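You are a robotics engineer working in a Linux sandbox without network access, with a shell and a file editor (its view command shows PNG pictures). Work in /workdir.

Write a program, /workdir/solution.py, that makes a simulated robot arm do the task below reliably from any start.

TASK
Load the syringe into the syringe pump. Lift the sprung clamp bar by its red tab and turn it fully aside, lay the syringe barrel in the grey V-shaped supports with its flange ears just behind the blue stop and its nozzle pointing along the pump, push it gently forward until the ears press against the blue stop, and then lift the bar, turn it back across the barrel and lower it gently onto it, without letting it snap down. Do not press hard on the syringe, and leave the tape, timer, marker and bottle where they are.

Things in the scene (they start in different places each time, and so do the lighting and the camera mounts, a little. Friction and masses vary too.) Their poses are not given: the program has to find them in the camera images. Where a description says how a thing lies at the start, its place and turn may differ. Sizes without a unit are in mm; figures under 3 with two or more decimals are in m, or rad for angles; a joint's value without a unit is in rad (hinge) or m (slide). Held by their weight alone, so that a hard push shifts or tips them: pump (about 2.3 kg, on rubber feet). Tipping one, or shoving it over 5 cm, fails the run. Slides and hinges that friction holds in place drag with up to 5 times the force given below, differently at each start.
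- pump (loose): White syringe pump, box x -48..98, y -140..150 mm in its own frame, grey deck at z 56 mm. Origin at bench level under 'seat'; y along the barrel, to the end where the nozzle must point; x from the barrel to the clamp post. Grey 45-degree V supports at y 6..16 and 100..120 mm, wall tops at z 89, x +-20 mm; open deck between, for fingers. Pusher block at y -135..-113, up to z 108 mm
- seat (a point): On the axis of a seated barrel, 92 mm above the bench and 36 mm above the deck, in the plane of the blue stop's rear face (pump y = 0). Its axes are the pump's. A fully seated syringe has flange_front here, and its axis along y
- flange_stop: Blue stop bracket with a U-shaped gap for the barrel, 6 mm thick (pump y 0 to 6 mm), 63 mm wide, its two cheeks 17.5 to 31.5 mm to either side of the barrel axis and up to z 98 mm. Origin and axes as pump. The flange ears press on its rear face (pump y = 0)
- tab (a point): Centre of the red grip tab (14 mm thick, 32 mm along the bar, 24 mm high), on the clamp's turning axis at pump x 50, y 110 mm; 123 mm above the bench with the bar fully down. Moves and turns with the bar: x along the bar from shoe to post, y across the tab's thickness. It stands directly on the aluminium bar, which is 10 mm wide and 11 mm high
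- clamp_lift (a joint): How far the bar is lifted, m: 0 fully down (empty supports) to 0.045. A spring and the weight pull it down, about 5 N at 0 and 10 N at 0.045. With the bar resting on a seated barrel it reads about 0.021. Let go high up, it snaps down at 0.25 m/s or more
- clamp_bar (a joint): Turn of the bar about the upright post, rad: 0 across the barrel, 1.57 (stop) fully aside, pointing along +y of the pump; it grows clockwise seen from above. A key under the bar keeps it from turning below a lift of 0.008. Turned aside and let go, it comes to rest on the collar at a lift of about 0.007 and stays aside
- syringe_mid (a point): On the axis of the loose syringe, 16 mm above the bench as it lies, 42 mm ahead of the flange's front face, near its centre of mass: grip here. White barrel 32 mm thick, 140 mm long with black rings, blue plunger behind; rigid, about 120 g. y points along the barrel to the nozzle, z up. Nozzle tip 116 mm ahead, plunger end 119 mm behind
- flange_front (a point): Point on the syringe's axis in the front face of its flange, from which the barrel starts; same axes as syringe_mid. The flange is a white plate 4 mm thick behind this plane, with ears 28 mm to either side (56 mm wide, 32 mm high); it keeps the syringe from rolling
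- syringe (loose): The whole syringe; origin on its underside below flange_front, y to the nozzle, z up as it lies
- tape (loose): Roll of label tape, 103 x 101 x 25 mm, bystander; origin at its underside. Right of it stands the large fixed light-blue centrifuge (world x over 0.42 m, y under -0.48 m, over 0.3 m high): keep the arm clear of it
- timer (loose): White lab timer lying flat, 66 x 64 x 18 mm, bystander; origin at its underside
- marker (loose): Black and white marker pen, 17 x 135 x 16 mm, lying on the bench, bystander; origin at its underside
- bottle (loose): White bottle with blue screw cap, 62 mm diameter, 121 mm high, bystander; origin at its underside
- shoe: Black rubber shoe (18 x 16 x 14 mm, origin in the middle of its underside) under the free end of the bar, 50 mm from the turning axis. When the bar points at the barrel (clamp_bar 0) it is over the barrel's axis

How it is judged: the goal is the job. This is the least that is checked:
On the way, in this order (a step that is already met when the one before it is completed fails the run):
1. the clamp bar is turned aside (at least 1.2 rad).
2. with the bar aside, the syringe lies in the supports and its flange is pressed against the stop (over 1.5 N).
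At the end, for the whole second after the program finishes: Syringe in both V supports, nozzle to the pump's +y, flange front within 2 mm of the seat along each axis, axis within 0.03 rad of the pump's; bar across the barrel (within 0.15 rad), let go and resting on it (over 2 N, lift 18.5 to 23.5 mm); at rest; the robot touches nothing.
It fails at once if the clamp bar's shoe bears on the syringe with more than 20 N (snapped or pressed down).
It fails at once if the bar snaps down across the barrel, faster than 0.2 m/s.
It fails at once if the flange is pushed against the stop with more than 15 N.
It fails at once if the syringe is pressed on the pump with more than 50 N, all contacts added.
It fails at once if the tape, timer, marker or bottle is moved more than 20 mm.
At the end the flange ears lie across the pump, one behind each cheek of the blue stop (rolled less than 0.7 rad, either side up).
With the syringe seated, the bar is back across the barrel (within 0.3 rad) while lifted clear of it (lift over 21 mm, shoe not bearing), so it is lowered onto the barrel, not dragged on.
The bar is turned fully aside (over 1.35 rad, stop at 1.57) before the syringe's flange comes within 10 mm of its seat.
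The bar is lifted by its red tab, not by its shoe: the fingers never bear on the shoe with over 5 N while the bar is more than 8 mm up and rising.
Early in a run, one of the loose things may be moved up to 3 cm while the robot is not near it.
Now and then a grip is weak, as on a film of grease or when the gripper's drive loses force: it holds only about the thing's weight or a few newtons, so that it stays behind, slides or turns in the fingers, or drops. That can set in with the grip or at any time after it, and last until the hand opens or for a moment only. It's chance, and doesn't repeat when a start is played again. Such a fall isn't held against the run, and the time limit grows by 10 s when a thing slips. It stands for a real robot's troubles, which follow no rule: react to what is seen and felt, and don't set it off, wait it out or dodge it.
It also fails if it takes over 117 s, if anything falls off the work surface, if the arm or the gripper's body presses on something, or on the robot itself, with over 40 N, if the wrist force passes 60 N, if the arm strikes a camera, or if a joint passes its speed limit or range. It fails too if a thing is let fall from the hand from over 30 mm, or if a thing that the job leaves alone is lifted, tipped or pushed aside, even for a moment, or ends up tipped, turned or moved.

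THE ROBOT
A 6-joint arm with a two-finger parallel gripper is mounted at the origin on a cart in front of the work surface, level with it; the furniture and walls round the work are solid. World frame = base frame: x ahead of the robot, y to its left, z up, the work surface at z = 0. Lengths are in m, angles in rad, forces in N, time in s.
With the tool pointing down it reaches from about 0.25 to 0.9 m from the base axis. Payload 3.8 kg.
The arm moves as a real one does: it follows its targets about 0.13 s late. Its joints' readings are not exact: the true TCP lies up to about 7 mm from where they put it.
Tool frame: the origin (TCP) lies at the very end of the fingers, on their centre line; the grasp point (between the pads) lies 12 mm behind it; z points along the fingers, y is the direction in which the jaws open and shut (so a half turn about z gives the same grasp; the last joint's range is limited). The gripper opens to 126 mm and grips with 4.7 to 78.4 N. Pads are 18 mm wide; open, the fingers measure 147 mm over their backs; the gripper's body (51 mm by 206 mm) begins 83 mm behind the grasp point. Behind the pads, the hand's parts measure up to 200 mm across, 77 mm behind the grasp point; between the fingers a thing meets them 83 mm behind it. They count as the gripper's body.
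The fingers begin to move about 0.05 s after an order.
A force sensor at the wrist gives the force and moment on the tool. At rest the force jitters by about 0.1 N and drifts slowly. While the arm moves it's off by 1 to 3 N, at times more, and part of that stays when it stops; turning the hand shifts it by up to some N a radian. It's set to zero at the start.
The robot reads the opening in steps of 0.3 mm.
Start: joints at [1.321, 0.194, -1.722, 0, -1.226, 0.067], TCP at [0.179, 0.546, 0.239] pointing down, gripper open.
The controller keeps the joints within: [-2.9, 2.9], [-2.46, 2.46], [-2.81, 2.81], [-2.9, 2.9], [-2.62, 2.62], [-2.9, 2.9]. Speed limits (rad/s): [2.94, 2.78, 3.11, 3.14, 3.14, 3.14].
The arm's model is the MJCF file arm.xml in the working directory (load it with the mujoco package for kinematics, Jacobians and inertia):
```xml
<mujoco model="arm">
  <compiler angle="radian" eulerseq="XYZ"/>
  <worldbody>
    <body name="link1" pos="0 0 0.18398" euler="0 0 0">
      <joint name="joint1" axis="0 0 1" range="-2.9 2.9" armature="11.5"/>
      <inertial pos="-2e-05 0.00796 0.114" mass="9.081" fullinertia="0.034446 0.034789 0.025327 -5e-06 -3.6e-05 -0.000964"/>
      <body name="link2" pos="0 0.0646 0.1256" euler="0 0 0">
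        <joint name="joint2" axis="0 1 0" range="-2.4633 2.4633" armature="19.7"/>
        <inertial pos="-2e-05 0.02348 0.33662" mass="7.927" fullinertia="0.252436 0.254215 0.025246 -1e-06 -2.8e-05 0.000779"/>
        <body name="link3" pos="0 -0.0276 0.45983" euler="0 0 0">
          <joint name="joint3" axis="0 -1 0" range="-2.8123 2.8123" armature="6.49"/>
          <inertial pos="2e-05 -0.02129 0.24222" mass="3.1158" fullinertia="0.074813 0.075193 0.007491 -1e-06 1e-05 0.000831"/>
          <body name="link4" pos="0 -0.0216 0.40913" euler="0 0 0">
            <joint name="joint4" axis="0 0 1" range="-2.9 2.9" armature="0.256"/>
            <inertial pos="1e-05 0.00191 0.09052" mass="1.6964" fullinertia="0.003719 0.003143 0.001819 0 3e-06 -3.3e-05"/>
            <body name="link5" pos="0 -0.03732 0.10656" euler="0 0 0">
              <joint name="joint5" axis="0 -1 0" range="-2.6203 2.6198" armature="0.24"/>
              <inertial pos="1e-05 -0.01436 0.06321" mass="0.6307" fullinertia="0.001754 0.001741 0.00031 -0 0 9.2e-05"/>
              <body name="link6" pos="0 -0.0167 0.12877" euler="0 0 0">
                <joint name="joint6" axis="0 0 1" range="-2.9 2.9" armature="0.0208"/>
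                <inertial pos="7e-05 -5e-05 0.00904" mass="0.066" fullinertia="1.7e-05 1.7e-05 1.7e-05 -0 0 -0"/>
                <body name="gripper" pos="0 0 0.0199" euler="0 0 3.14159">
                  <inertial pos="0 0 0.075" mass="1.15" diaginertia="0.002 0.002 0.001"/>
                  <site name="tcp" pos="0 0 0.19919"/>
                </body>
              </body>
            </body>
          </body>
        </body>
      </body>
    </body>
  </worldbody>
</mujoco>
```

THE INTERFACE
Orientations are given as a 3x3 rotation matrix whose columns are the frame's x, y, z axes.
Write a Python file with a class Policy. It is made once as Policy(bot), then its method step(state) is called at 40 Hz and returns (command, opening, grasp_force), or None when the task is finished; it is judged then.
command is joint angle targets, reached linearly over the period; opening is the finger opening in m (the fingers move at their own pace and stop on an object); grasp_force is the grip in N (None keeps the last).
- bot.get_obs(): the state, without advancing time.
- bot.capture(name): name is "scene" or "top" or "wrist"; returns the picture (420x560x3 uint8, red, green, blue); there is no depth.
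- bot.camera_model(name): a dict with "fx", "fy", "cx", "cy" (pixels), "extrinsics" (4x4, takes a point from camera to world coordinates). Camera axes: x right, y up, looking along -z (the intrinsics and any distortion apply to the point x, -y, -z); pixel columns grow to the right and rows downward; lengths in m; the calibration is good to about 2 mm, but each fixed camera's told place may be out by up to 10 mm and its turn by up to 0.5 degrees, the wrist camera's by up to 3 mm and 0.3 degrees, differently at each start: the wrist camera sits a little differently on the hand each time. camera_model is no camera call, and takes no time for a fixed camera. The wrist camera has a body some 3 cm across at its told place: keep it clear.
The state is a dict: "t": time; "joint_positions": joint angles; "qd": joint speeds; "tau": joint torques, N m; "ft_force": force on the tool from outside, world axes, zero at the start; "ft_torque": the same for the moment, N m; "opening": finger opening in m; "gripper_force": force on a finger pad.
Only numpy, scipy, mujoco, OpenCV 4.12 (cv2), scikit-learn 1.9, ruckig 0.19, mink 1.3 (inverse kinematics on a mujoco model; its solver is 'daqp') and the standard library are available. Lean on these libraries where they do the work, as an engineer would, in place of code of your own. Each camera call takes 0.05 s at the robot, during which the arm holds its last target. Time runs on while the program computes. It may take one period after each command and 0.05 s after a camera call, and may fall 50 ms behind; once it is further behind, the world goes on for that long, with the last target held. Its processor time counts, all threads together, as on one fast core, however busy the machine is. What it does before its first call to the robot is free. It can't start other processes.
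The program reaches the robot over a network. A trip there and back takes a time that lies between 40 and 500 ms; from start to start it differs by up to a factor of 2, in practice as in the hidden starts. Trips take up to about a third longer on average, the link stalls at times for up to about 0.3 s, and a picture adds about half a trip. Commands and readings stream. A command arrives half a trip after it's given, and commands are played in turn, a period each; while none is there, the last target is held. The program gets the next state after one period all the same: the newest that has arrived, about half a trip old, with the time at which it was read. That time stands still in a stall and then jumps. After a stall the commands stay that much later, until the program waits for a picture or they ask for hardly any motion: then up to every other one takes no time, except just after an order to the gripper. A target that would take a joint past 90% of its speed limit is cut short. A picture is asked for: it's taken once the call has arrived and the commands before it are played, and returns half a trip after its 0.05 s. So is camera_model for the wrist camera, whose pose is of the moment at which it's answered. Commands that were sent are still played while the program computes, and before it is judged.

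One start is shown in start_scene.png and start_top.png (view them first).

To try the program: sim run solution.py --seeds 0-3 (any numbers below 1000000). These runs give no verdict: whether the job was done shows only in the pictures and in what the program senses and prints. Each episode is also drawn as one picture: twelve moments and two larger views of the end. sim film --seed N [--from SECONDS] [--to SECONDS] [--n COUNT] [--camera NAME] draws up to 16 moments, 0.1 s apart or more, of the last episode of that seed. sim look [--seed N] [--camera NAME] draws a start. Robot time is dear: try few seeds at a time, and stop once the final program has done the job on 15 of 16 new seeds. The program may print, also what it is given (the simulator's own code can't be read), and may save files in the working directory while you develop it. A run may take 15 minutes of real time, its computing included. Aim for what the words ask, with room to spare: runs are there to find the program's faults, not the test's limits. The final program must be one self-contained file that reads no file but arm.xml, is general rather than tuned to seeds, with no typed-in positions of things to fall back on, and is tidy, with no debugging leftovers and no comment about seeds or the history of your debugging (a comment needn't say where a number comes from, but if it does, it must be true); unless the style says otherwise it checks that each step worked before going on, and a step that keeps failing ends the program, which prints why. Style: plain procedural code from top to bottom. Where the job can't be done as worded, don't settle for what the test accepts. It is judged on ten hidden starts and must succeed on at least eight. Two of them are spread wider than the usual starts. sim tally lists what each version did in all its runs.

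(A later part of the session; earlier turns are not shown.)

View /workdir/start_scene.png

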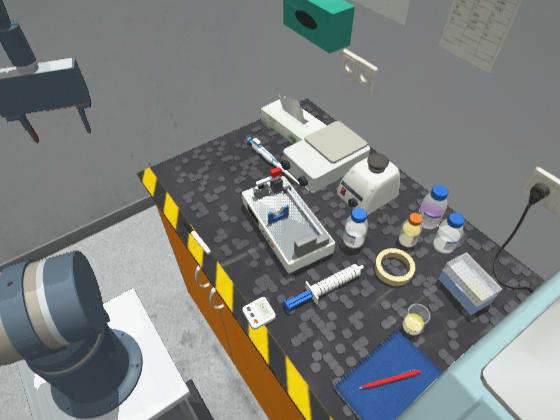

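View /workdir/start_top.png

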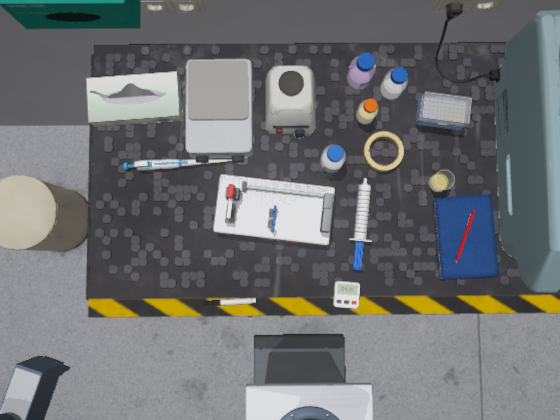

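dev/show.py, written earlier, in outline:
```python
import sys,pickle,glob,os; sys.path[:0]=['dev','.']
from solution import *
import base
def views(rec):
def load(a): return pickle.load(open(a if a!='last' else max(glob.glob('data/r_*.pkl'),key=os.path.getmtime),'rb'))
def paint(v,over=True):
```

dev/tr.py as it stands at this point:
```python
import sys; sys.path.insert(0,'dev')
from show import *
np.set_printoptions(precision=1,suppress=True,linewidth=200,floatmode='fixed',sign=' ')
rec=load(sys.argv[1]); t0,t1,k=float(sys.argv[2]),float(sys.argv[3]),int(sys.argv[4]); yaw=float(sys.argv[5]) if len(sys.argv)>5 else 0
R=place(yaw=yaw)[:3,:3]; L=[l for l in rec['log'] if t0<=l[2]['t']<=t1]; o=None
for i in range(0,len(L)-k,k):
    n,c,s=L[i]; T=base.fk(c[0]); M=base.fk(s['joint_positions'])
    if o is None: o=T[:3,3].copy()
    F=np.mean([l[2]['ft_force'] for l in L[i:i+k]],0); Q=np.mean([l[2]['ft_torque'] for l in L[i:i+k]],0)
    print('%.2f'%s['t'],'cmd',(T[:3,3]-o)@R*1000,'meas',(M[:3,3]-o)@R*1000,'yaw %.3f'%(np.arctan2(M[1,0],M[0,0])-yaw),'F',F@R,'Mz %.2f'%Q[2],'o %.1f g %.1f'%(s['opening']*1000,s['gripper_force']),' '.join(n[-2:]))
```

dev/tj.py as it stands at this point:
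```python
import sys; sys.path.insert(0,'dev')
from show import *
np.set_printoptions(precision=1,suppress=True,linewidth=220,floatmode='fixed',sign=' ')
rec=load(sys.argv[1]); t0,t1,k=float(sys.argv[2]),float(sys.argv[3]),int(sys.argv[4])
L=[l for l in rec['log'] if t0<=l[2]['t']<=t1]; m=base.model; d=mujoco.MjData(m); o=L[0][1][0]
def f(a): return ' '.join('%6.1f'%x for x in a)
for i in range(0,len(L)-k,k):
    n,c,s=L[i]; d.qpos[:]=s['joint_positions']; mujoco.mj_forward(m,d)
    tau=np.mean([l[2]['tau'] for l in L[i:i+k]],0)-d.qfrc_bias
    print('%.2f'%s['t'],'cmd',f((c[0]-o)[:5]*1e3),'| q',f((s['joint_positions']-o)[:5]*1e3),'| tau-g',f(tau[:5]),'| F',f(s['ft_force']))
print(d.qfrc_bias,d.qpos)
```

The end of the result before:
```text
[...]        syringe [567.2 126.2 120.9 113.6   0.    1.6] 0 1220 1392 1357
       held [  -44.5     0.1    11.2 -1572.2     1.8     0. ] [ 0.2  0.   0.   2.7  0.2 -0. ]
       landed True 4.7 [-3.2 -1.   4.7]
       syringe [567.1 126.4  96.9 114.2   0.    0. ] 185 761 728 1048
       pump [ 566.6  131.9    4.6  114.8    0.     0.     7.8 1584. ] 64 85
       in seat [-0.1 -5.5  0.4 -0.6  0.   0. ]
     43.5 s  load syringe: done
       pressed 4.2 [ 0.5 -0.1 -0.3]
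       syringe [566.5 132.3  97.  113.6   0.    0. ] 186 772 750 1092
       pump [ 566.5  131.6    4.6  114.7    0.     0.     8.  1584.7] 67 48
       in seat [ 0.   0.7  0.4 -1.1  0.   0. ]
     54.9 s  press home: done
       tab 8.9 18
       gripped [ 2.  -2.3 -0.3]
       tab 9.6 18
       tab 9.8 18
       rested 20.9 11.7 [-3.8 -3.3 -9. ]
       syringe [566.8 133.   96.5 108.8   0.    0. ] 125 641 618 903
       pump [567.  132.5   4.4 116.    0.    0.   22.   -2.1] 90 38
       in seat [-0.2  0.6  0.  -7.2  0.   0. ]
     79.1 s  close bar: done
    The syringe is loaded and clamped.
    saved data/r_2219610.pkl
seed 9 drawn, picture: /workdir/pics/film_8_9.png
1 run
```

```bash
cd /workdir; python - <<'E'
import sys; sys.path.insert(0,'/workdir/dev')
from show import *
A=views(load('data/r_2218043.pkl')); B=views(load('data/r_2218966.pkl')); C=views(load('data/r_2219610.pkl'))
print([round(v.t,1) for v in B])
sheet([paint(v) for v in (A[1],A[2],A[4],B[1],B[2],B[10],C[1],C[2],C[9],B[11],B[13],B[14])])
E
python dev/tr.py data/r_2218966.pkl 3 9 12 -0.16; sim film --seed 21 --from 2 --to 8 --n 8 --camera top
```

View /workdir/m.png

```text
[0.5, 3.4, 7.3, 9.0, 28.9, 32.8, 34.5, 37.8, 43.9, 44.3, 47.2, 54.5, 61.1, 63.6, 66.0, 72.0, 84.2, 87.9, 89.8, 93.1, 108.4]
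3.48 cmd [ 0.0  0.0  0.0] meas [-0.2  0.1 -0.0] yaw 0.021 F [ 0.1 -0.1  0.1] Mz 0.00 o 126.0 g 0.0 move:508 command:468
3.78 cmd [20.2 44.8 -0.0] meas [-0.2  0.1 -0.0] yaw 0.021 F [-0.6 -1.0  0.3] Mz 0.00 o 123.3 g 0.0 move:508 command:468
4.08 cmd [  49.8  110.7    0.0] meas [ 12.3  19.1   0.5] yaw 0.008 F [ 0.6 -0.6  0.2] Mz 0.00 o 60.8 g 0.0 move:508 command:468
4.38 cmd [ 51.4 114.2  -0.2] meas [ 48.3  97.1   0.1] yaw 0.007 F [ 0.6  0.6  0.1] Mz -0.00 o 36.0 g 0.0 move:508 command:468
4.68 cmd [ 51.4 114.2 -31.4] meas [ 52.3 113.7  -0.9] yaw 0.005 F [-0.1  0.3  0.7] Mz -0.00 o 36.0 g 0.0 move:508 command:468
4.97 cmd [ 51.4 114.2 -42.0] meas [ 54.5 114.9 -10.4] yaw 0.005 F [ 0.2  0.4 -0.2] Mz -0.00 o 36.0 g 0.0 move:508 command:468
5.28 cmd [ 51.4 114.2 -56.3] meas [ 49.9 113.5 -42.8] yaw 0.006 F [ 0.1  0.4  0.6] Mz -0.01 o 36.0 g 0.0 move:508 command:468
5.58 cmd [ 51.4 114.2 -60.0] meas [ 52.0 114.7 -51.2] yaw 0.006 F [ 0.2  0.2 -0.2] Mz -0.01 o 36.0 g 0.0 move:508 command:468
5.88 cmd [ 51.4 114.2 -61.4] meas [ 51.7 114.5 -57.8] yaw 0.006 F [-0.0 -0.2  0.0] Mz 0.00 o 36.0 g 0.0 wait_until:484 hold:475
6.17 cmd [ 51.4 114.2 -61.4] meas [ 51.1 114.2 -61.6] yaw 0.006 F [ 0.1 -0.3  0.1] Mz 0.01 o 36.0 g 0.0 settle:493 hold:475
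6.48 cmd [ 51.4 114.2 -61.4] meas [ 51.1 114.2 -61.6] yaw 0.006 F [-0.2  1.7  0.0] Mz 0.02 o 36.0 g 0.0 wait_until:484 hold:475
6.78 cmd [ 51.4 114.2 -61.4] meas [ 51.7 114.7 -61.6] yaw 0.007 F [ 0.2  2.3 -0.0] Mz 0.02 o 13.1 g 30.0 close_fingers:552 hold:475
7.51 cmd [ 51.4 114.2 -54.2] meas [ 51.7 114.7 -61.6] yaw 0.007 F [ 1.5  3.0 -0.7] Mz 0.02 o 13.1 g 30.0 move:508 command:468
7.81 cmd [ 51.4 114.2 -42.2] meas [ 50.9 114.3 -61.5] yaw 0.007 F [ 4.7  5.1 -6.3] Mz 0.06 o 13.1 g 30.0 move:508 command:468
8.11 cmd [ 51.4 114.2 -37.6] meas [ 47.5 112.6 -54.2] yaw 0.007 F [ 3.0  3.8 -8.2] Mz 0.07 o 13.1 g 30.0 wrist_view:567 hold:475
picture: /workdir/pics/part_0_21.png
```

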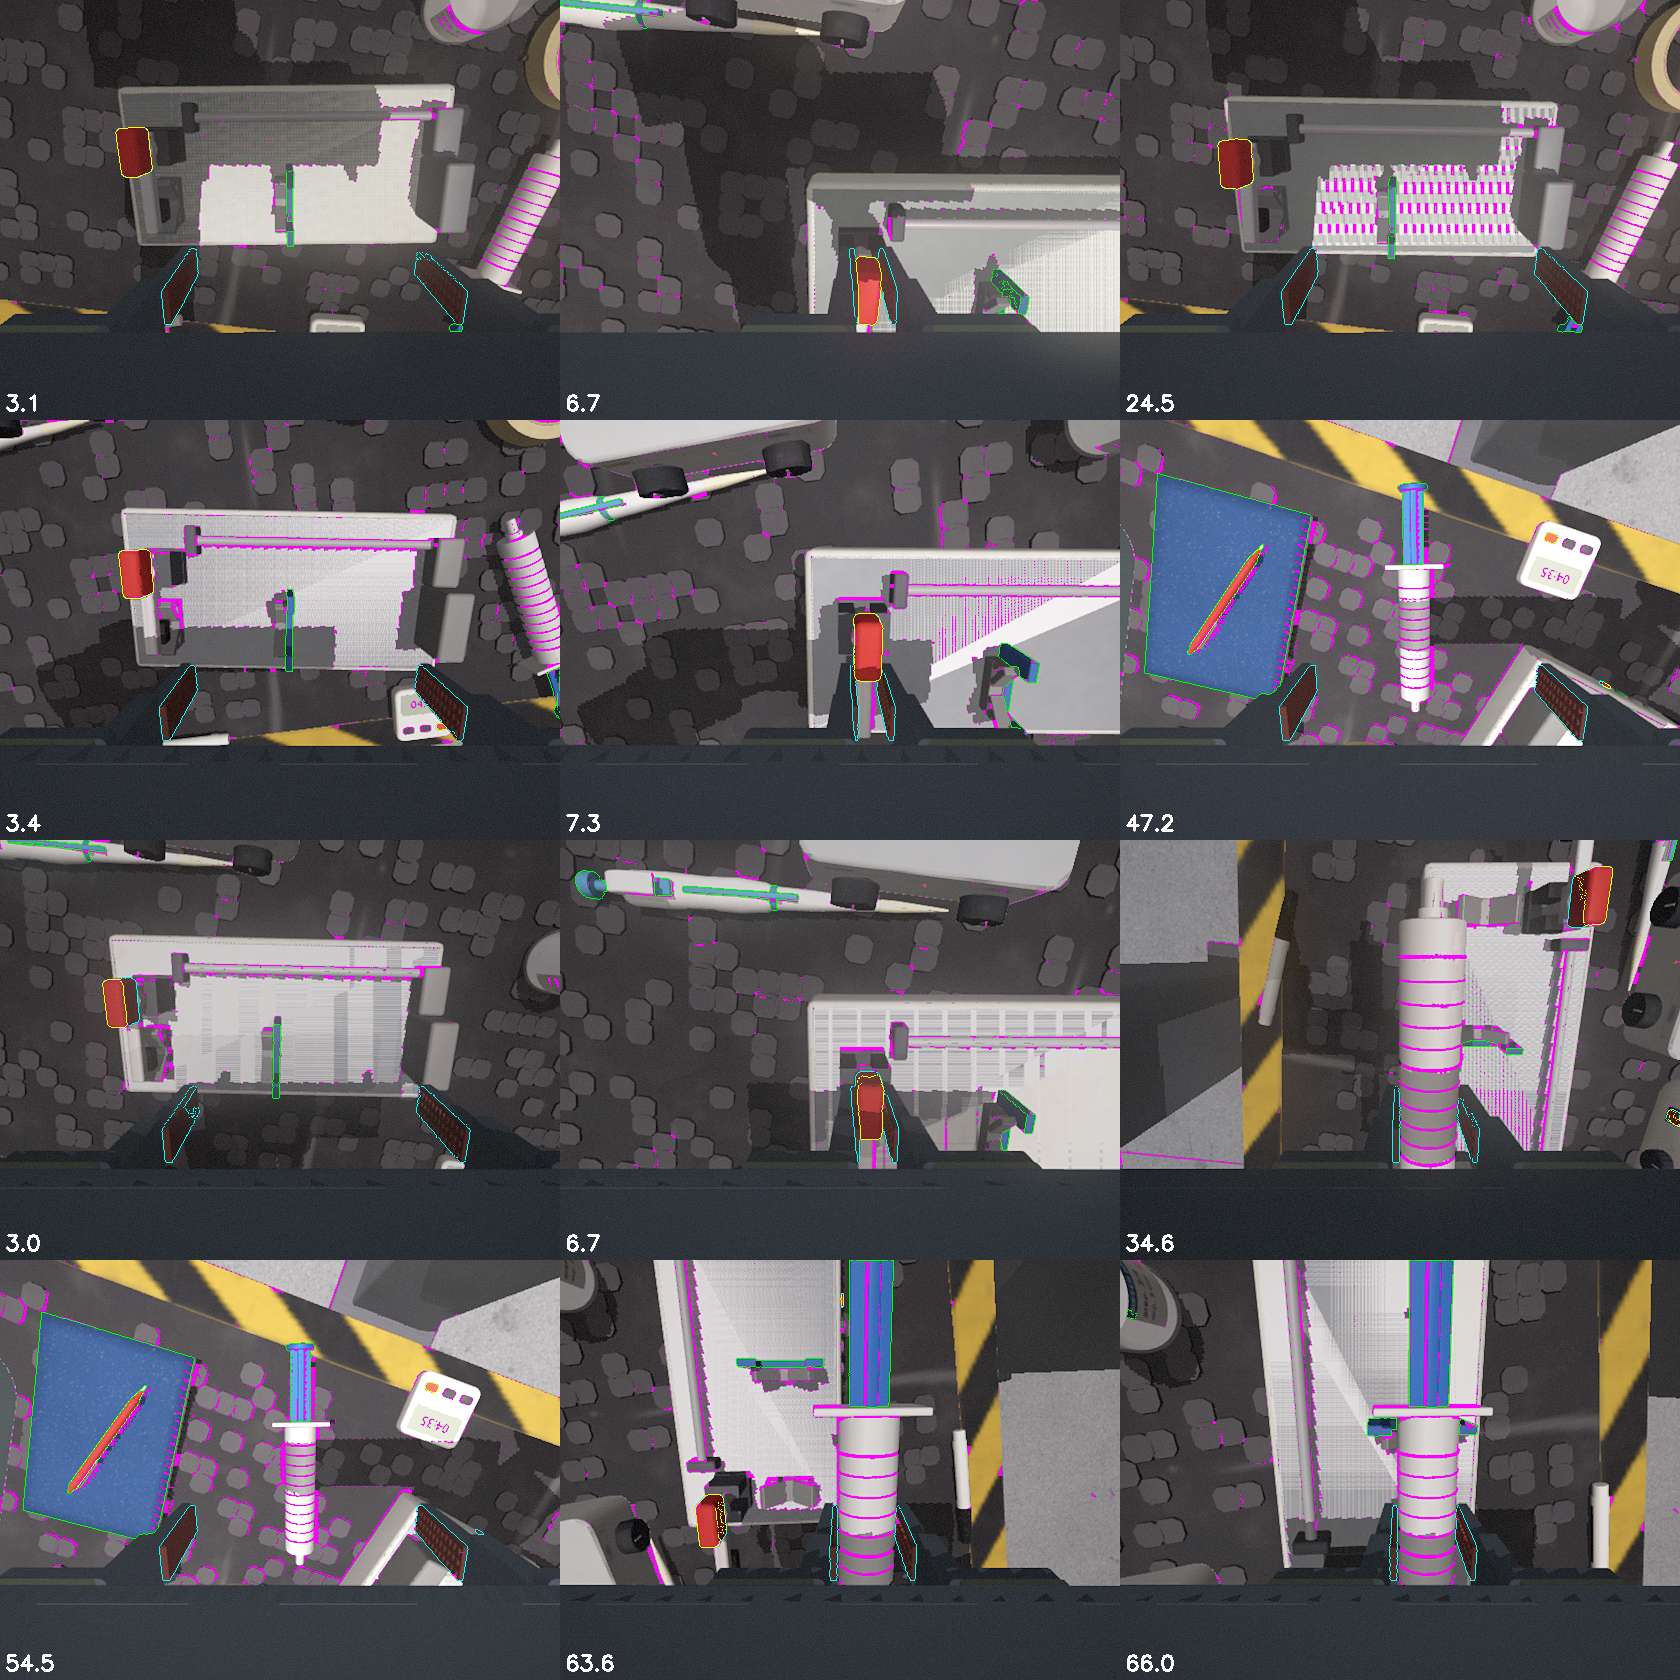

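```bash
cd /workdir; python dev/tj.py data/r_2219610.pkl 11.7 14.5 3;  python dev/tj.py data/r_2218966.pkl 93 95.5 3; python dev/tj.py data/r_2218966.pkl 37.7 40 3; python dev/tr.py data/r_2218966.pkl 49.5 53 6 | cut -c1-150
```

View /workdir/pics/part_0_21.png

```text
11.70 cmd    0.0    0.0    0.0    0.0    0.0 | q    0.8   -9.0    7.4    0.2  -17.5 | tau-g   10.6  -33.4   13.0   -1.0   -1.5 | F   -0.1    5.6   -8.1
11.78 cmd   -0.0    3.3   -2.3    0.0    5.6 | q    0.8   -9.0    7.3    0.2  -17.6 | tau-g   10.6  -21.6    9.8   -1.0   -0.2 | F   -0.2    5.5   -8.1
11.86 cmd   -0.0    4.7   -3.2    0.0    7.9 | q    0.8   -9.0    7.3    0.3  -17.5 | tau-g   10.6   -2.4    4.3   -1.0    1.9 | F   -0.1    5.6   -8.1
11.93 cmd   -0.0    4.7   -3.2    0.0    7.9 | q    0.8   -9.0    7.1    0.3  -16.1 | tau-g   10.3   21.0   -2.8   -1.0    4.1 | F   -5.1    3.0   -8.1
12.00 cmd   -0.0    4.7   -3.2    0.0    7.9 | q    0.7   -8.9    7.0    0.2  -13.4 | tau-g   10.2   30.6   -6.7   -1.0    4.9 | F   -6.4   -2.1   -7.2
12.08 cmd   -0.0    4.7   -3.2    0.0    7.9 | q    0.7   -7.4    6.0    0.1   -8.6 | tau-g   10.2   23.9   -4.6   -1.0    4.9 | F   -6.6   -3.7   -7.0
12.16 cmd   -0.0    4.7   -3.2    0.0    7.9 | q    0.7   -5.3    4.3    0.1   -5.0 | tau-g   10.2   19.3   -3.4   -1.0    4.5 | F   -5.4   -2.8   -7.5
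12.23 cmd   -0.0    4.7   -3.2    0.0    7.9 | q    0.7   -4.3    3.6    0.1   -3.4 | tau-g   10.1   22.1   -4.5   -1.0    4.6 | F   -4.8   -3.0   -7.5
12.31 cmd   -0.0    4.7   -3.2    0.0    7.9 | q    0.7   -3.9    3.3    0.1   -2.7 | tau-g   10.0   22.3   -4.3   -1.0    4.6 | F   -5.0   -2.9   -7.2
12.38 cmd   -0.0    4.7   -3.2    0.0    7.9 | q    0.7   -3.8    3.3    0.1   -2.4 | tau-g   10.0   22.8   -4.5   -1.0    4.6 | F   -4.9   -2.8   -7.3
12.46 cmd   -0.0    4.7   -3.2    0.0    7.9 | q    0.7   -3.7    3.3    0.1   -2.4 | tau-g   10.0   22.9   -4.5   -1.0    4.6 | F   -5.0   -2.9   -7.4
12.53 cmd   -0.0    4.7   -3.2    0.0    7.9 | q    0.7   -3.8    3.2    0.1   -2.4 | tau-g   10.0   22.8   -4.5   -1.0    4.6 | F   -5.1   -2.9   -7.4
12.60 cmd   -0.0    4.7   -3.2    0.0    7.9 | q    0.7   -3.7    3.3    0.1   -2.4 | tau-g   10.0   22.8   -4.5   -1.0    4.6 | F   -5.0   -3.0   -7.4
12.68 cmd   -0.0    4.7   -3.2    0.0    7.9 | q    0.7   -3.8    3.2    0.1   -2.4 | tau-g   10.0   22.8   -4.5   -1.0    4.6 | F   -5.2   -3.0   -7.3
12.76 cmd   -0.0    4.7   -3.2    0.0    7.9 | q    0.7   -3.7    3.3    0.1   -2.4 | tau-g   10.0   22.9   -4.5   -1.0    4.6 | F   -5.2   -3.0   -7.3
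12.83 cmd   -0.0    4.7   -3.2    0.0    7.9 | q    0.7   -3.8    3.2    0.1   -2.4 | tau-g   10.0   22.8   -4.5   -1.0    4.6 | F   -5.2   -3.1   -7.4
12.91 cmd   -0.0    4.7   -3.2    0.0    7.9 | q    0.7   -3.8    3.2    0.1   -2.4 | tau-g   10.0   22.9   -4.5   -1.0    4.6 | F   -5.1   -3.0   -7.3
12.98 cmd   -0.0    4.7   -3.2    0.0    7.9 | q    0.7   -3.8    3.3    0.1   -2.4 | tau-g   10.0   22.8   -4.5   -1.0    4.6 | F   -5.2   -2.9   -7.3
13.06 cmd   -0.0    4.7   -3.2    0.0    7.9 | q    0.7   -3.7    3.2    0.1   -2.4 | tau-g   10.0   22.8   -4.5   -1.0    4.6 | F   -5.0   -3.0   -7.3
13.12 cmd   -0.0    4.7   -3.2    0.0    7.9 | q    0.7   -3.8    3.2    0.1   -2.4 | tau-g   10.0   22.8   -4.5   -1.0    4.6 | F   -5.0   -2.9   -7.1
13.21 cmd   -0.0    4.7   -3.2    0.0    7.9 | q    0.7   -3.8    3.3    0.1   -2.4 | tau-g   10.0   22.9   -4.5   -1.0    4.6 | F   -5.1   -3.1   -7.2
13.28 cmd   -0.0    4.7   -3.2    0.0    7.9 | q    0.7   -3.7    3.2    0.1   -2.4 | tau-g   10.0   22.8   -4.5   -1.0    4.6 | F   -5.0   -3.0   -7.2
13.36 cmd   -0.0    4.7   -3.2    0.0    7.9 | q    0.7   -3.8    3.3    0.1   -2.4 | tau-g   10.0   22.9   -4.5   -1.0    4.6 | F   -5.1   -2.9   -7.3
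13.43 cmd   -0.0    4.7   -3.2    0.0    7.9 | q    0.7   -3.8    3.2    0.1   -2.4 | tau-g   10.0   22.8   -4.5   -1.0    4.6 | F   -5.1   -2.9   -7.3
13.51 cmd   -0.0    4.7   -3.2    0.0    7.9 | q    0.7   -3.8    3.2    0.1   -2.4 | tau-g   10.0   22.8   -4.5   -1.0    4.6 | F   -5.2   -3.1   -7.4
13.57 cmd   -0.0    4.7   -3.2    0.0    7.9 | q    0.7   -3.8    3.2    0.1   -2.4 | tau-g   10.0   22.8   -4.5   -1.0    4.6 | F   -5.1   -2.9   -7.3
13.66 cmd   -0.0    4.8   -3.3    0.0    8.2 | q    0.7   -3.8    3.2    0.1   -2.4 | tau-g   10.0   22.8   -4.5   -1.0    4.6 | F   -5.1   -2.9   -7.4
13.72 cmd   -0.0    5.0   -3.4    0.0    8.4 | q    0.7   -3.8    3.2    0.1   -2.4 | tau-g   10.0   22.8   -4.5   -1.0    4.6 | F   -5.2   -3.0   -7.4
13.81 cmd   -0.0    5.1   -3.5    0.0    8.7 | q    0.7   -3.8    3.2    0.1   -2.4 | tau-g   10.0   23.0   -4.5   -1.0    4.6 | F   -5.1   -3.0   -7.2
13.88 cmd   -0.0    5.3   -3.7    0.0    9.0 | q    0.7   -3.8    3.3    0.1   -2.4 | tau-g   10.0   23.7   -4.7   -1.0    4.7 | F   -5.0   -3.0   -7.3
13.96 cmd   -0.0    5.5   -3.8    0.0    9.2 | q    0.7   -3.8    3.2    0.1   -2.4 | tau-g   10.0   24.6   -5.0   -1.0    4.8 | F   -5.1   -3.1   -7.5
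14.03 cmd   -0.0    5.6   -3.9    0.0    9.5 | q    0.7   -3.8    3.2    0.1   -2.4 | tau-g   10.0   25.6   -5.2   -1.0    5.0 | F   -5.0   -3.0   -7.4
14.11 cmd   -0.0    5.8   -4.0    0.0    9.7 | q    0.7   -3.8    3.2    0.1   -2.4 | tau-g   10.0   26.5   -5.5   -1.0    5.1 | F   -5.1   -3.0   -7.5
14.18 cmd   -0.0    5.9   -4.1    0.0   10.0 | q    0.7   -3.7    3.2    0.1   -2.4 | tau-g   10.0   27.4   -5.7   -1.0    5.2 | F   -5.0   -3.1   -7.5
14.26 cmd   -0.0    6.1   -4.2    0.0   10.3 | q    0.7   -3.8    3.2    0.1   -2.0 | tau-g   10.0   28.4   -5.2   -1.0    5.1 | F   -6.5   -3.6   -7.4
14.33 cmd   -0.0    6.2   -4.3    0.0   10.5 | q    0.7   -3.8    2.8    0.1   -1.8 | tau-g   10.0   29.2   -4.2   -1.0    4.8 | F   -5.0   -3.0   -7.2
14.41 cmd   -0.0    6.4   -4.4    0.0   10.8 | q    0.7   -3.6    2.5    0.1   -1.0 | tau-g   10.0   25.0   -4.3   -1.0    4.8 | F   -5.1   -3.3   -6.9
[  0.0 -45.9  22.2  -0.8   0.0   0.0] [ 0.4  0.4 -1.6  0.0 -1.1  1.9]
93.16 cmd    0.0    0.0    0.0    0.0    0.0 | q    0.2    0.7   -2.7   -0.2   -3.2 | tau-g    3.8  -34.8   17.7   -1.8   -1.1 | F   -4.7   -4.2   -9.0
93.23 cmd   -0.0    2.1   -1.7    0.0    3.8 | q    0.2    0.7   -2.7   -0.2   -3.2 | tau-g    3.8  -34.8   17.7   -1.7   -1.1 | F   -4.7   -4.2   -9.2
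93.31 cmd   -0.0    5.5   -4.4    0.0    9.9 | q    0.2    0.7   -2.7   -0.2   -3.1 | tau-g    3.8  -34.8   17.7   -1.8   -1.1 | F   -4.8   -4.3   -9.0
93.38 cmd   -0.0    8.9   -7.1    0.0   16.1 | q    0.2    0.8   -2.6   -0.2   -3.2 | tau-g    3.8  -34.8   17.7   -1.8   -1.1 | F   -5.0   -4.3   -9.0
93.46 cmd   -0.0   12.2   -9.6    0.0   21.9 | q    0.2    0.7   -2.7   -0.2   -3.2 | tau-g    3.8  -33.0   17.2   -1.7   -1.0 | F   -4.9   -4.1   -9.0
93.53 cmd   -0.0   13.6  -10.6    0.0   24.2 | q    0.2    0.8   -2.6   -0.2   -3.1 | tau-g    3.8  -22.1   14.0   -1.8    0.3 | F   -4.9   -4.3   -9.0
93.60 cmd   -0.0   13.6  -10.6    0.0   24.2 | q    0.2    0.7   -2.7   -0.2   -3.2 | tau-g    3.8   -3.1    8.1   -1.7    3.0 | F   -4.9   -4.2   -8.9
93.68 cmd   -0.0   13.6  -10.6    0.0   24.2 | q    0.2    0.7   -2.7   -0.2   -3.2 | tau-g    3.8   18.1    1.3   -1.8    5.4 | F   -4.8   -4.4   -9.1
93.76 cmd   -0.0   13.6  -10.6    0.0   24.2 | q    0.2    0.7   -2.7   -0.2    0.9 | tau-g    3.8   29.6   -4.7   -1.8    4.8 | F   -5.5   -3.3   -8.8
93.83 cmd   -0.0   13.6  -10.6    0.0   24.2 | q    0.2    2.0   -2.7   -0.2    6.9 | tau-g    3.8   23.5   -5.3   -1.7    4.8 | F   -4.7   -3.3   -7.7
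93.91 cmd   -0.0   13.6  -10.6    0.0   24.2 | q    0.2    3.8   -3.9   -0.1    9.9 | tau-g    3.8   18.9   -3.3   -1.7    4.6 | F   -4.8   -2.5   -8.3
93.97 cmd   -0.0   13.6  -10.6    0.0   24.2 | q    0.2    4.7   -4.6   -0.2   11.6 | tau-g    3.8   20.3   -3.5   -1.8    4.5 | F   -4.1   -3.0   -8.2
94.06 cmd   -0.0   13.6  -10.6    0.0   24.2 | q    0.2    5.0   -4.8   -0.1   12.2 | tau-g    3.8   21.8   -3.9   -1.7    4.7 | F   -4.3   -3.1   -8.1
94.13 cmd   -0.0   13.6  -10.6    0.0   24.2 | q    0.2    5.1   -4.9   -0.2   12.3 | tau-g    3.8   22.1   -3.9   -1.8    4.7 | F   -4.5   -3.0   -8.2
94.21 cmd   -0.0   13.6  -10.6    0.0   24.2 | q    0.2    5.1   -4.9   -0.1   12.3 | tau-g    3.8   22.0   -3.9   -1.7    4.7 | F   -4.4   -3.0   -8.4
94.28 cmd   -0.0   13.6  -10.6    0.0   24.2 | q    0.2    5.1   -4.9   -0.2   12.3 | tau-g    3.8   22.0   -3.9   -1.7    4.7 | F   -4.4   -3.0   -8.2
94.35 cmd   -0.0   13.6  -10.6    0.0   24.2 | q    0.2    5.1   -4.9   -0.2   12.3 | tau-g    3.8   22.0   -3.9   -1.7    4.7 | F   -4.3   -3.1   -8.2
94.43 cmd   -0.0   13.6  -10.6    0.0   24.2 | q    0.2    5.1   -4.9   -0.2   12.4 | tau-g    3.8   22.0   -3.9   -1.7    4.7 | F   -4.4   -3.0   -8.1
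94.51 cmd   -0.0   13.6  -10.6    0.0   24.2 | q    0.2    5.1   -4.9   -0.2   12.3 | tau-g    3.8   22.0   -3.9   -1.8    4.7 | F   -4.4   -3.0   -8.3
94.58 cmd   -0.0   13.6  -10.6    0.0   24.2 | q    0.2    5.1   -4.9   -0.2   12.4 | tau-g    3.8   22.0   -3.9   -1.7    4.7 | F   -4.3   -3.0   -8.2
94.66 cmd   -0.0   13.6  -10.6    0.0   24.2 | q    0.2    5.1   -5.0   -0.1   12.3 | tau-g    3.8   22.0   -3.9   -1.8    4.7 | F   -4.5   -3.0   -8.2
94.73 cmd   -0.0   13.6  -10.6    0.0   24.2 | q    0.2    5.1   -4.9   -0.1   12.3 | tau-g    3.8   22.0   -3.9   -1.7    4.7 | F   -4.5   -3.0   -8.1
94.81 cmd   -0.0   13.6  -10.6    0.0   24.2 | q    0.2    5.1   -4.9   -0.2   12.3 | tau-g    3.8   22.0   -3.9   -1.8    4.7 | F   -4.4   -3.0   -8.2
94.88 cmd   -0.0   13.6  -10.6    0.0   24.2 | q    0.2    5.1   -4.9   -0.1   12.4 | tau-g    3.8   22.0   -3.9   -1.7    4.7 | F   -4.4   -3.0   -8.2
94.96 cmd   -0.0   13.6  -10.6    0.0   24.2 | q    0.2    5.1   -4.9   -0.1   12.3 | tau-g    3.8   22.0   -3.9   -1.7    4.7 | F   -4.5   -3.0   -8.2
95.03 cmd   -0.0   13.6  -10.6    0.0   24.2 | q    0.2    5.1   -4.9   -0.1   12.3 | tau-g    3.8   22.0   -3.9   -1.8    4.7 | F   -4.4   -3.2   -8.3
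95.11 cmd   -0.0   13.6  -10.6    0.0   24.2 | q    0.2    5.1   -4.9   -0.2   12.3 | tau-g    3.8   22.0   -3.9   -1.7    4.7 | F   -4.5   -3.1   -8.3
95.18 cmd   -0.0   13.6  -10.6    0.0   24.2 | q    0.2    5.1   -4.9   -0.1   12.3 | tau-g    3.8   22.1   -3.9   -1.7    4.7 | F   -4.4   -3.2   -8.1
95.26 cmd   -0.0   13.6  -10.6    0.0   24.2 | q    0.2    5.1   -4.9   -0.2   12.3 | tau-g    3.8   22.0   -3.9   -1.7    4.7 | F   -4.4   -3.1   -8.3
95.33 cmd   -0.0   13.6  -10.7    0.0   24.3 | q    0.2    5.1   -4.9   -0.1   12.3 | tau-g    3.8   22.0   -3.9   -1.8    4.7 | F   -4.5   -3.0   -8.3
95.41 cmd   -0.0   13.7  -10.8    0.0   24.5 | q    0.2    5.1   -4.9   -0.2   12.4 | tau-g    3.8   22.0   -3.9   -1.7    4.7 | F   -4.4   -3.0   -8.3
[  0.0 -42.6  22.2  -0.8   0.0  -0.0] [ 0.3  0.4 -1.7 -0.0 -1.1  0.5]
37.79 cmd    0.0    0.0    0.0    0.0    0.0 | q    0.1   -0.0    1.9    0.2   -1.0 | tau-g   12.4  -37.2   -1.5   -3.5    0.5 | F    2.0    4.0   -7.9
37.87 cmd   -0.0    2.2   -1.6    0.0    3.8 | q    0.1   -0.0    1.9    0.2   -1.0 | tau-g   12.3  -37.5   -2.9   -3.5    0.6 | F    2.0    3.9   -7.9
37.94 cmd   -0.0    5.7   -4.1    0.0    9.9 | q    0.1   -0.0    1.9    0.2   -1.0 | tau-g   12.2  -37.8   -4.3   -3.6    0.7 | F    2.1    3.9   -7.7
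38.02 cmd   -0.0    9.4   -6.6    0.0   16.0 | q    0.1   -0.0    1.9    0.2   -1.0 | tau-g   12.1  -38.0   -5.6   -3.6    0.9 | F    1.9    3.9   -7.6
38.09 cmd   -0.0   12.8   -9.0    0.0   21.8 | q    0.1   -0.0    1.9    0.2   -1.0 | tau-g   12.0  -35.6   -7.6   -3.7    1.3 | F    1.9    3.9   -7.8
38.17 cmd   -0.0   14.2   -9.9    0.0   24.1 | q    0.1   -0.0    1.9    0.2   -1.0 | tau-g   11.9  -22.4  -11.2   -3.7    2.1 | F    1.8    3.7   -7.5
38.23 cmd   -0.0   14.2   -9.9    0.0   24.1 | q    0.1    0.0    1.1    0.2    1.1 | tau-g   11.7    1.3  -10.1   -3.7    2.7 | F   -0.8    2.9   -7.4
38.32 cmd   -0.0   14.2   -9.9    0.0   24.1 | q    0.1    0.0   -2.3    0.2    6.8 | tau-g   11.6   28.5   -7.8   -3.8    2.7 | F   -0.9    2.9   -7.0
38.39 cmd   -0.0   14.2   -9.9    0.0   24.1 | q    0.1    0.5   -5.6    0.2   12.6 | tau-g   11.5   36.8   -7.6   -3.8    2.8 | F   -1.2    3.5   -5.6
38.47 cmd   -0.0   14.2   -9.9    0.0   24.1 | q    0.1    3.9   -8.0    0.2   18.4 | tau-g   11.4   26.8   -7.4   -3.9    2.3 | F   -0.9    3.5   -5.9
38.54 cmd   -0.0   14.2   -9.9    0.0   24.1 | q    0.1    8.2   -9.3    0.2   22.7 | tau-g   11.3   19.9   -8.1   -3.9    1.7 | F    1.0    4.1   -5.8
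38.62 cmd   -0.0   14.2   -9.9    0.0   24.1 | q    0.1   11.3   -9.5    0.2   24.5 | tau-g   11.2   20.2   -8.8   -4.0    1.5 | F    1.9    3.9   -6.1
38.69 cmd   -0.0   14.2   -9.9    0.0   24.1 | q    0.1   12.7   -9.4    0.2   25.0 | tau-g   11.1   22.6   -9.0   -4.0    1.3 | F    2.6    4.2   -6.2
38.77 cmd   -0.0   14.2   -9.9    0.0   24.1 | q    0.1   13.2   -9.4    0.2   25.3 | tau-g   11.1   24.1   -9.0   -4.0    1.2 | F    2.5    4.3   -6.3
38.84 cmd   -0.0   14.2   -9.9    0.0   24.1 | q    0.1   13.2   -9.4    0.2   25.3 | tau-g   11.1   24.5   -9.0   -4.0    1.3 | F    2.6    4.3   -6.3
38.92 cmd   -0.0   14.4  -10.0    0.0   24.4 | q    0.1   13.3   -9.4    0.2   25.3 | tau-g   11.1   24.5   -9.0   -4.0    1.3 | F    2.6    4.1   -6.1
38.98 cmd   -0.0   14.6  -10.1    0.0   24.7 | q    0.1   13.3   -9.4    0.2   25.3 | tau-g   11.1   24.5   -9.0   -4.0    1.3 | F    2.6    4.1   -6.2
39.07 cmd   -0.0   14.7  -10.2    0.0   24.9 | q    0.1   13.3   -9.4    0.2   25.3 | tau-g   11.1   24.5   -9.0   -4.0    1.3 | F    2.5    4.2   -6.2
39.13 cmd   -0.0   14.9  -10.3    0.0   25.2 | q    0.1   13.3   -9.4    0.2   25.3 | tau-g   11.1   24.6   -9.1   -4.0    1.3 | F    2.7    4.0   -6.2
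39.21 cmd   -0.0   15.0  -10.4    0.0   25.5 | q    0.1   13.3   -9.4    0.2   25.3 | tau-g   11.1   25.3   -9.3   -4.0    1.4 | F    2.5    4.2   -6.3
39.29 cmd   -0.0   15.2  -10.5    0.0   25.8 | q    0.1   13.3   -9.4    0.2   25.3 | tau-g   11.1   26.3   -9.5   -4.0    1.5 | F    2.7    4.2   -6.2
39.36 cmd   -0.0   15.4  -10.6    0.0   26.0 | q    0.1   13.2   -9.4    0.2   25.3 | tau-g   11.1   27.3   -9.7   -4.0    1.7 | F    2.7    4.2   -6.3
39.43 cmd   -0.0   15.5  -10.8    0.0   26.3 | q    0.1   13.2   -9.4    0.2   25.3 | tau-g   11.1   28.3  -10.0   -4.0    1.8 | F    2.6    4.2   -6.1
39.51 cmd   -0.0   15.7  -10.9    0.0   26.6 | q    0.1   13.2   -9.4    0.2   25.3 | tau-g   11.1   29.3  -10.3   -4.0    1.8 | F    2.6    4.1   -6.3
39.59 cmd   -0.0   15.9  -11.0    0.0   26.8 | q    0.1   13.3   -9.5    0.2   25.8 | tau-g   11.0   29.6  -11.1   -4.0    1.8 | F    1.0    3.7   -6.2
39.67 cmd   -0.0   16.0  -11.1    0.0   27.1 | q    0.1   13.8   -9.5    0.2   25.8 | tau-g   10.9   25.9  -12.0   -4.1    1.8 | F    1.7    3.8   -6.0
39.74 cmd   -0.0   16.2  -11.2    0.0   27.4 | q    0.1   14.7   -9.5    0.2   26.5 | tau-g   10.8   24.7  -10.8   -4.1    1.2 | F    2.4    4.1   -5.3
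39.82 cmd   -0.0   16.4  -11.3    0.0   27.6 | q    0.1   15.3  -10.3    0.2   27.6 | tau-g   10.7   24.7  -10.3   -4.1    0.8 | F    3.7    4.7   -5.6
39.89 cmd   -0.0   16.5  -11.4    0.0   27.9 | q    0.1   15.6  -10.6    0.2   28.2 | tau-g   10.8   25.4  -10.8   -4.1    0.8 | F    3.7    4.9   -5.8
[  0.0 -43.4  21.7  -0.8   0.0   0.0] [ 0.3  0.4 -1.7  0.0 -1.0  2.0]
49.52 cmd [ 0.0  0.0  0.0] meas [ 1.0  0.3  9.0] yaw -2.798 F [-0.2 -0.2 -0.2] Mz -0.01 o 43.0 g 0.0 move:508 command:468
49.67 cmd [ 0.0 -0.0 -2.7] meas [-0.6  0.8  3.0] yaw -2.798 F [-0.2 -0.2  0.4] Mz -0.01 o 43.0 g 0.0 move:508 command:468
49.83 cmd [ 0.0  0.0 -5.4] meas [ 0.5  0.5  2.1] yaw -2.798 F [-0.1 -0.1  0.1] Mz -0.00 o 43.0 g 0.0 move:508 command:468
49.98 cmd [ 0.0 -0.0 -8.1] meas [ 0.7  0.4 -0.4] yaw -2.798 F [-0.1  0.1  0.0] Mz -0.00 o 43.0 g 0.0 move:508 command:468
50.12 cmd [  0.0  -0.0 -10.8] meas [ 0.1  0.6 -3.7] yaw -2.798 F [-0.0  0.2  0.2] Mz 0.00 o 43.0 g 0.0 move:508 command:468
50.27 cmd [ -0.0  -0.0 -13.5] meas [ 0.2  0.6 -6.2] yaw -2.798 F [-0.0  0.4  0.0] Mz 0.01 o 43.0 g 0.0 move:508 command:468
50.42 cmd [  0.0   0.0 -16.2] meas [ 0.2  0.6 -9.0] yaw -2.798 F [-0.3  0.4  0.1] Mz 0.01 o 43.0 g 0.0 move:508 command:468
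50.58 cmd [  0.0   0.0 -18.9] meas [  0.2   0.6 -11.7] yaw -2.798 F [-0.4  0.0  0.4] Mz -0.00 o 43.0 g 0.0 move:508 command:468
50.73 cmd [  0.0  -0.0 -21.3] meas [  0.1   0.1 -14.4] yaw -2.799 F [-0.1  0.1  0.4] Mz -0.00 o 43.0 g 0.0 move:508 command:468
50.88 cmd [  0.0  -0.0 -21.4] meas [ -0.1  -0.1 -17.1] yaw -2.799 F [-0.1 -0.1  0.3] Mz -0.00 o 43.0 g 0.0 wait_until:484 hold:475
51.02 cmd [  0.0  -0.0 -21.4] meas [ -0.1  -0.1 -19.8] yaw -2.799 F [-0.1 -0.1 -0.0] Mz -0.00 o 43.0 g 0.0 wait_until:484 hold:475
51.17 cmd [  0.0  -0.0 -21.4] meas [ -0.3  -0.0 -21.5] yaw -2.799 F [-0.1 -0.1  0.2] Mz -0.01 o 43.0 g 0.0 settle:493 hold:475
51.33 cmd [  0.0  -0.0 -21.4] meas [ -0.2  -0.1 -21.5] yaw -2.799 F [-0.1 -0.2  0.2] Mz -0.01 o 43.0 g 0.0 wait_until:484 hold:475
51.47 cmd [  0.0  -0.0 -21.4] meas [ -0.2  -0.1 -21.5] yaw -2.799 F [-0.2 -0.1  0.2] Mz -0.01 o 43.0 g 0.0 wait_until:484 hold:475
51.62 cmd [  0.0  -0.0 -21.4] meas [ -0.2  -0.1 -21.5] yaw -2.799 F [ 0.3 -0.6  0.7] Mz -0.00 o 43.0 g 0.0 wait_until:484 hold:475
51.77 cmd [  0.0  -0.0 -21.4] meas [ -0.2  -0.1 -21.5] yaw -2.799 F [-0.1 -0.1  1.4] Mz -0.00 o 31.6 g 15.0 close_fingers:552 hold:475
51.92 cmd [ -0.0   0.0 -18.7] meas [ -0.2  -0.1 -21.5] yaw -2.799 F [-0.2 -0.3  1.2] Mz 0.02 o 31.6 g 15.0 move:508 command:468
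52.08 cmd [-0.0  0.0  1.9] meas [ -0.2  -0.1 -21.5] yaw -2.799 F [-0.2 -0.4  1.1] Mz 0.01 o 31.6 g 15.0 move:508 command:468
52.22 cmd [-0.0  0.0 38.0] meas [ -0.2  -0.1 -21.5] yaw -2.799 F [ 0.3 -0.3 -0.3] Mz 0.01 o 31.6 g 15.0 move:508 command:468
52.38 cmd [-0.0  0.0 75.5] meas [ -2.1   0.5 -18.6] yaw -2.799 F [-0.2 -0.1 -3.5] Mz -0.00 o 31.6 g 15.0 move:508 command:468
52.52 cmd [ -0.0   0.0 112.9] meas [-6.5  1.9  4.1] yaw -2.799 F [ 0.3 -0.7 -0.7] Mz -0.01 o 31.6 g 15.0 move:508 command:468
52.67 cmd [  0.0  -0.0 133.9] meas [-4.2  1.2 44.5] yaw -2.799 F [-0.0 -0.7  0.8] Mz -0.01 o 10.1 g 0.0 move:508 command:468
52.83 cmd [ -0.0   0.0 141.4] meas [-3.3  0.9 82.5] yaw -2.799 F [ 0.1  0.7  1.2] Mz -0.00 o 0.3 g 0.0 move:508 command:468
```

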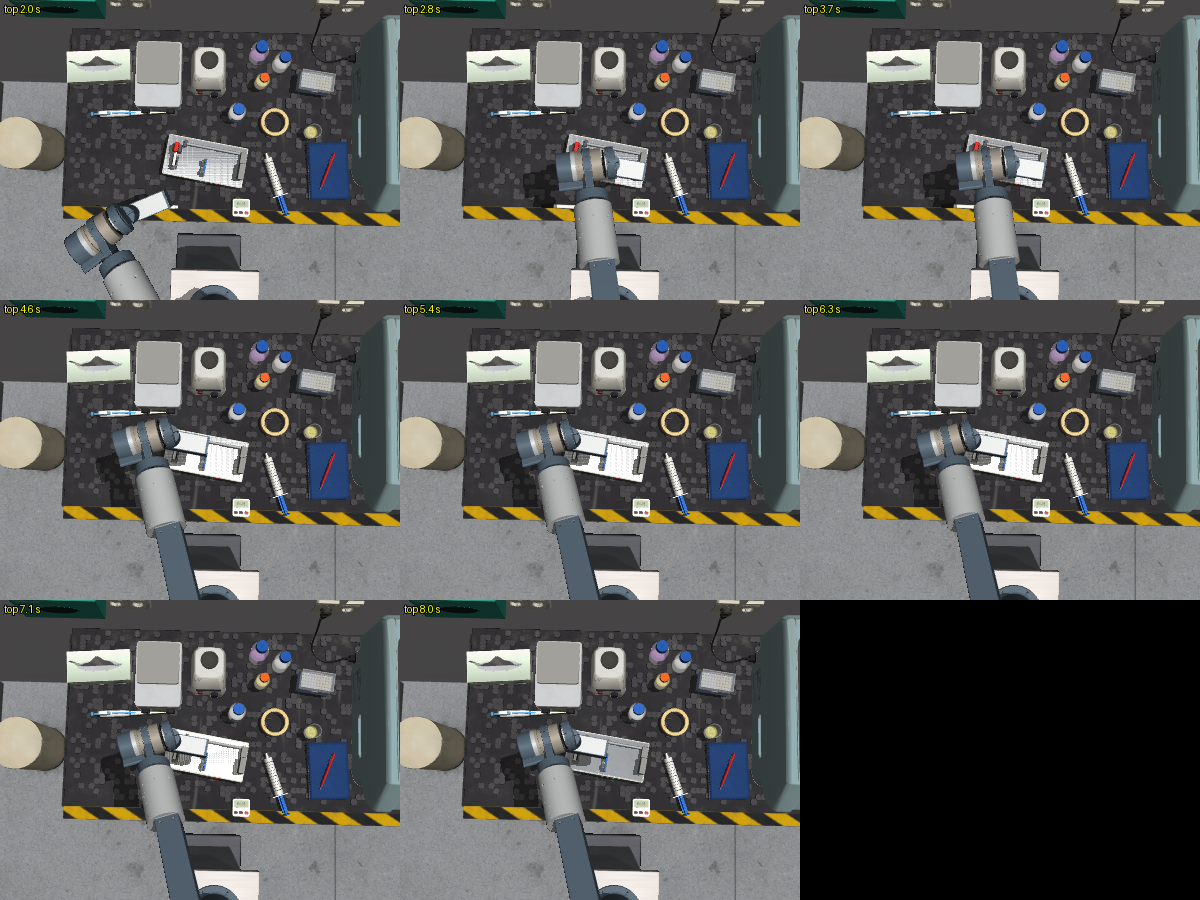

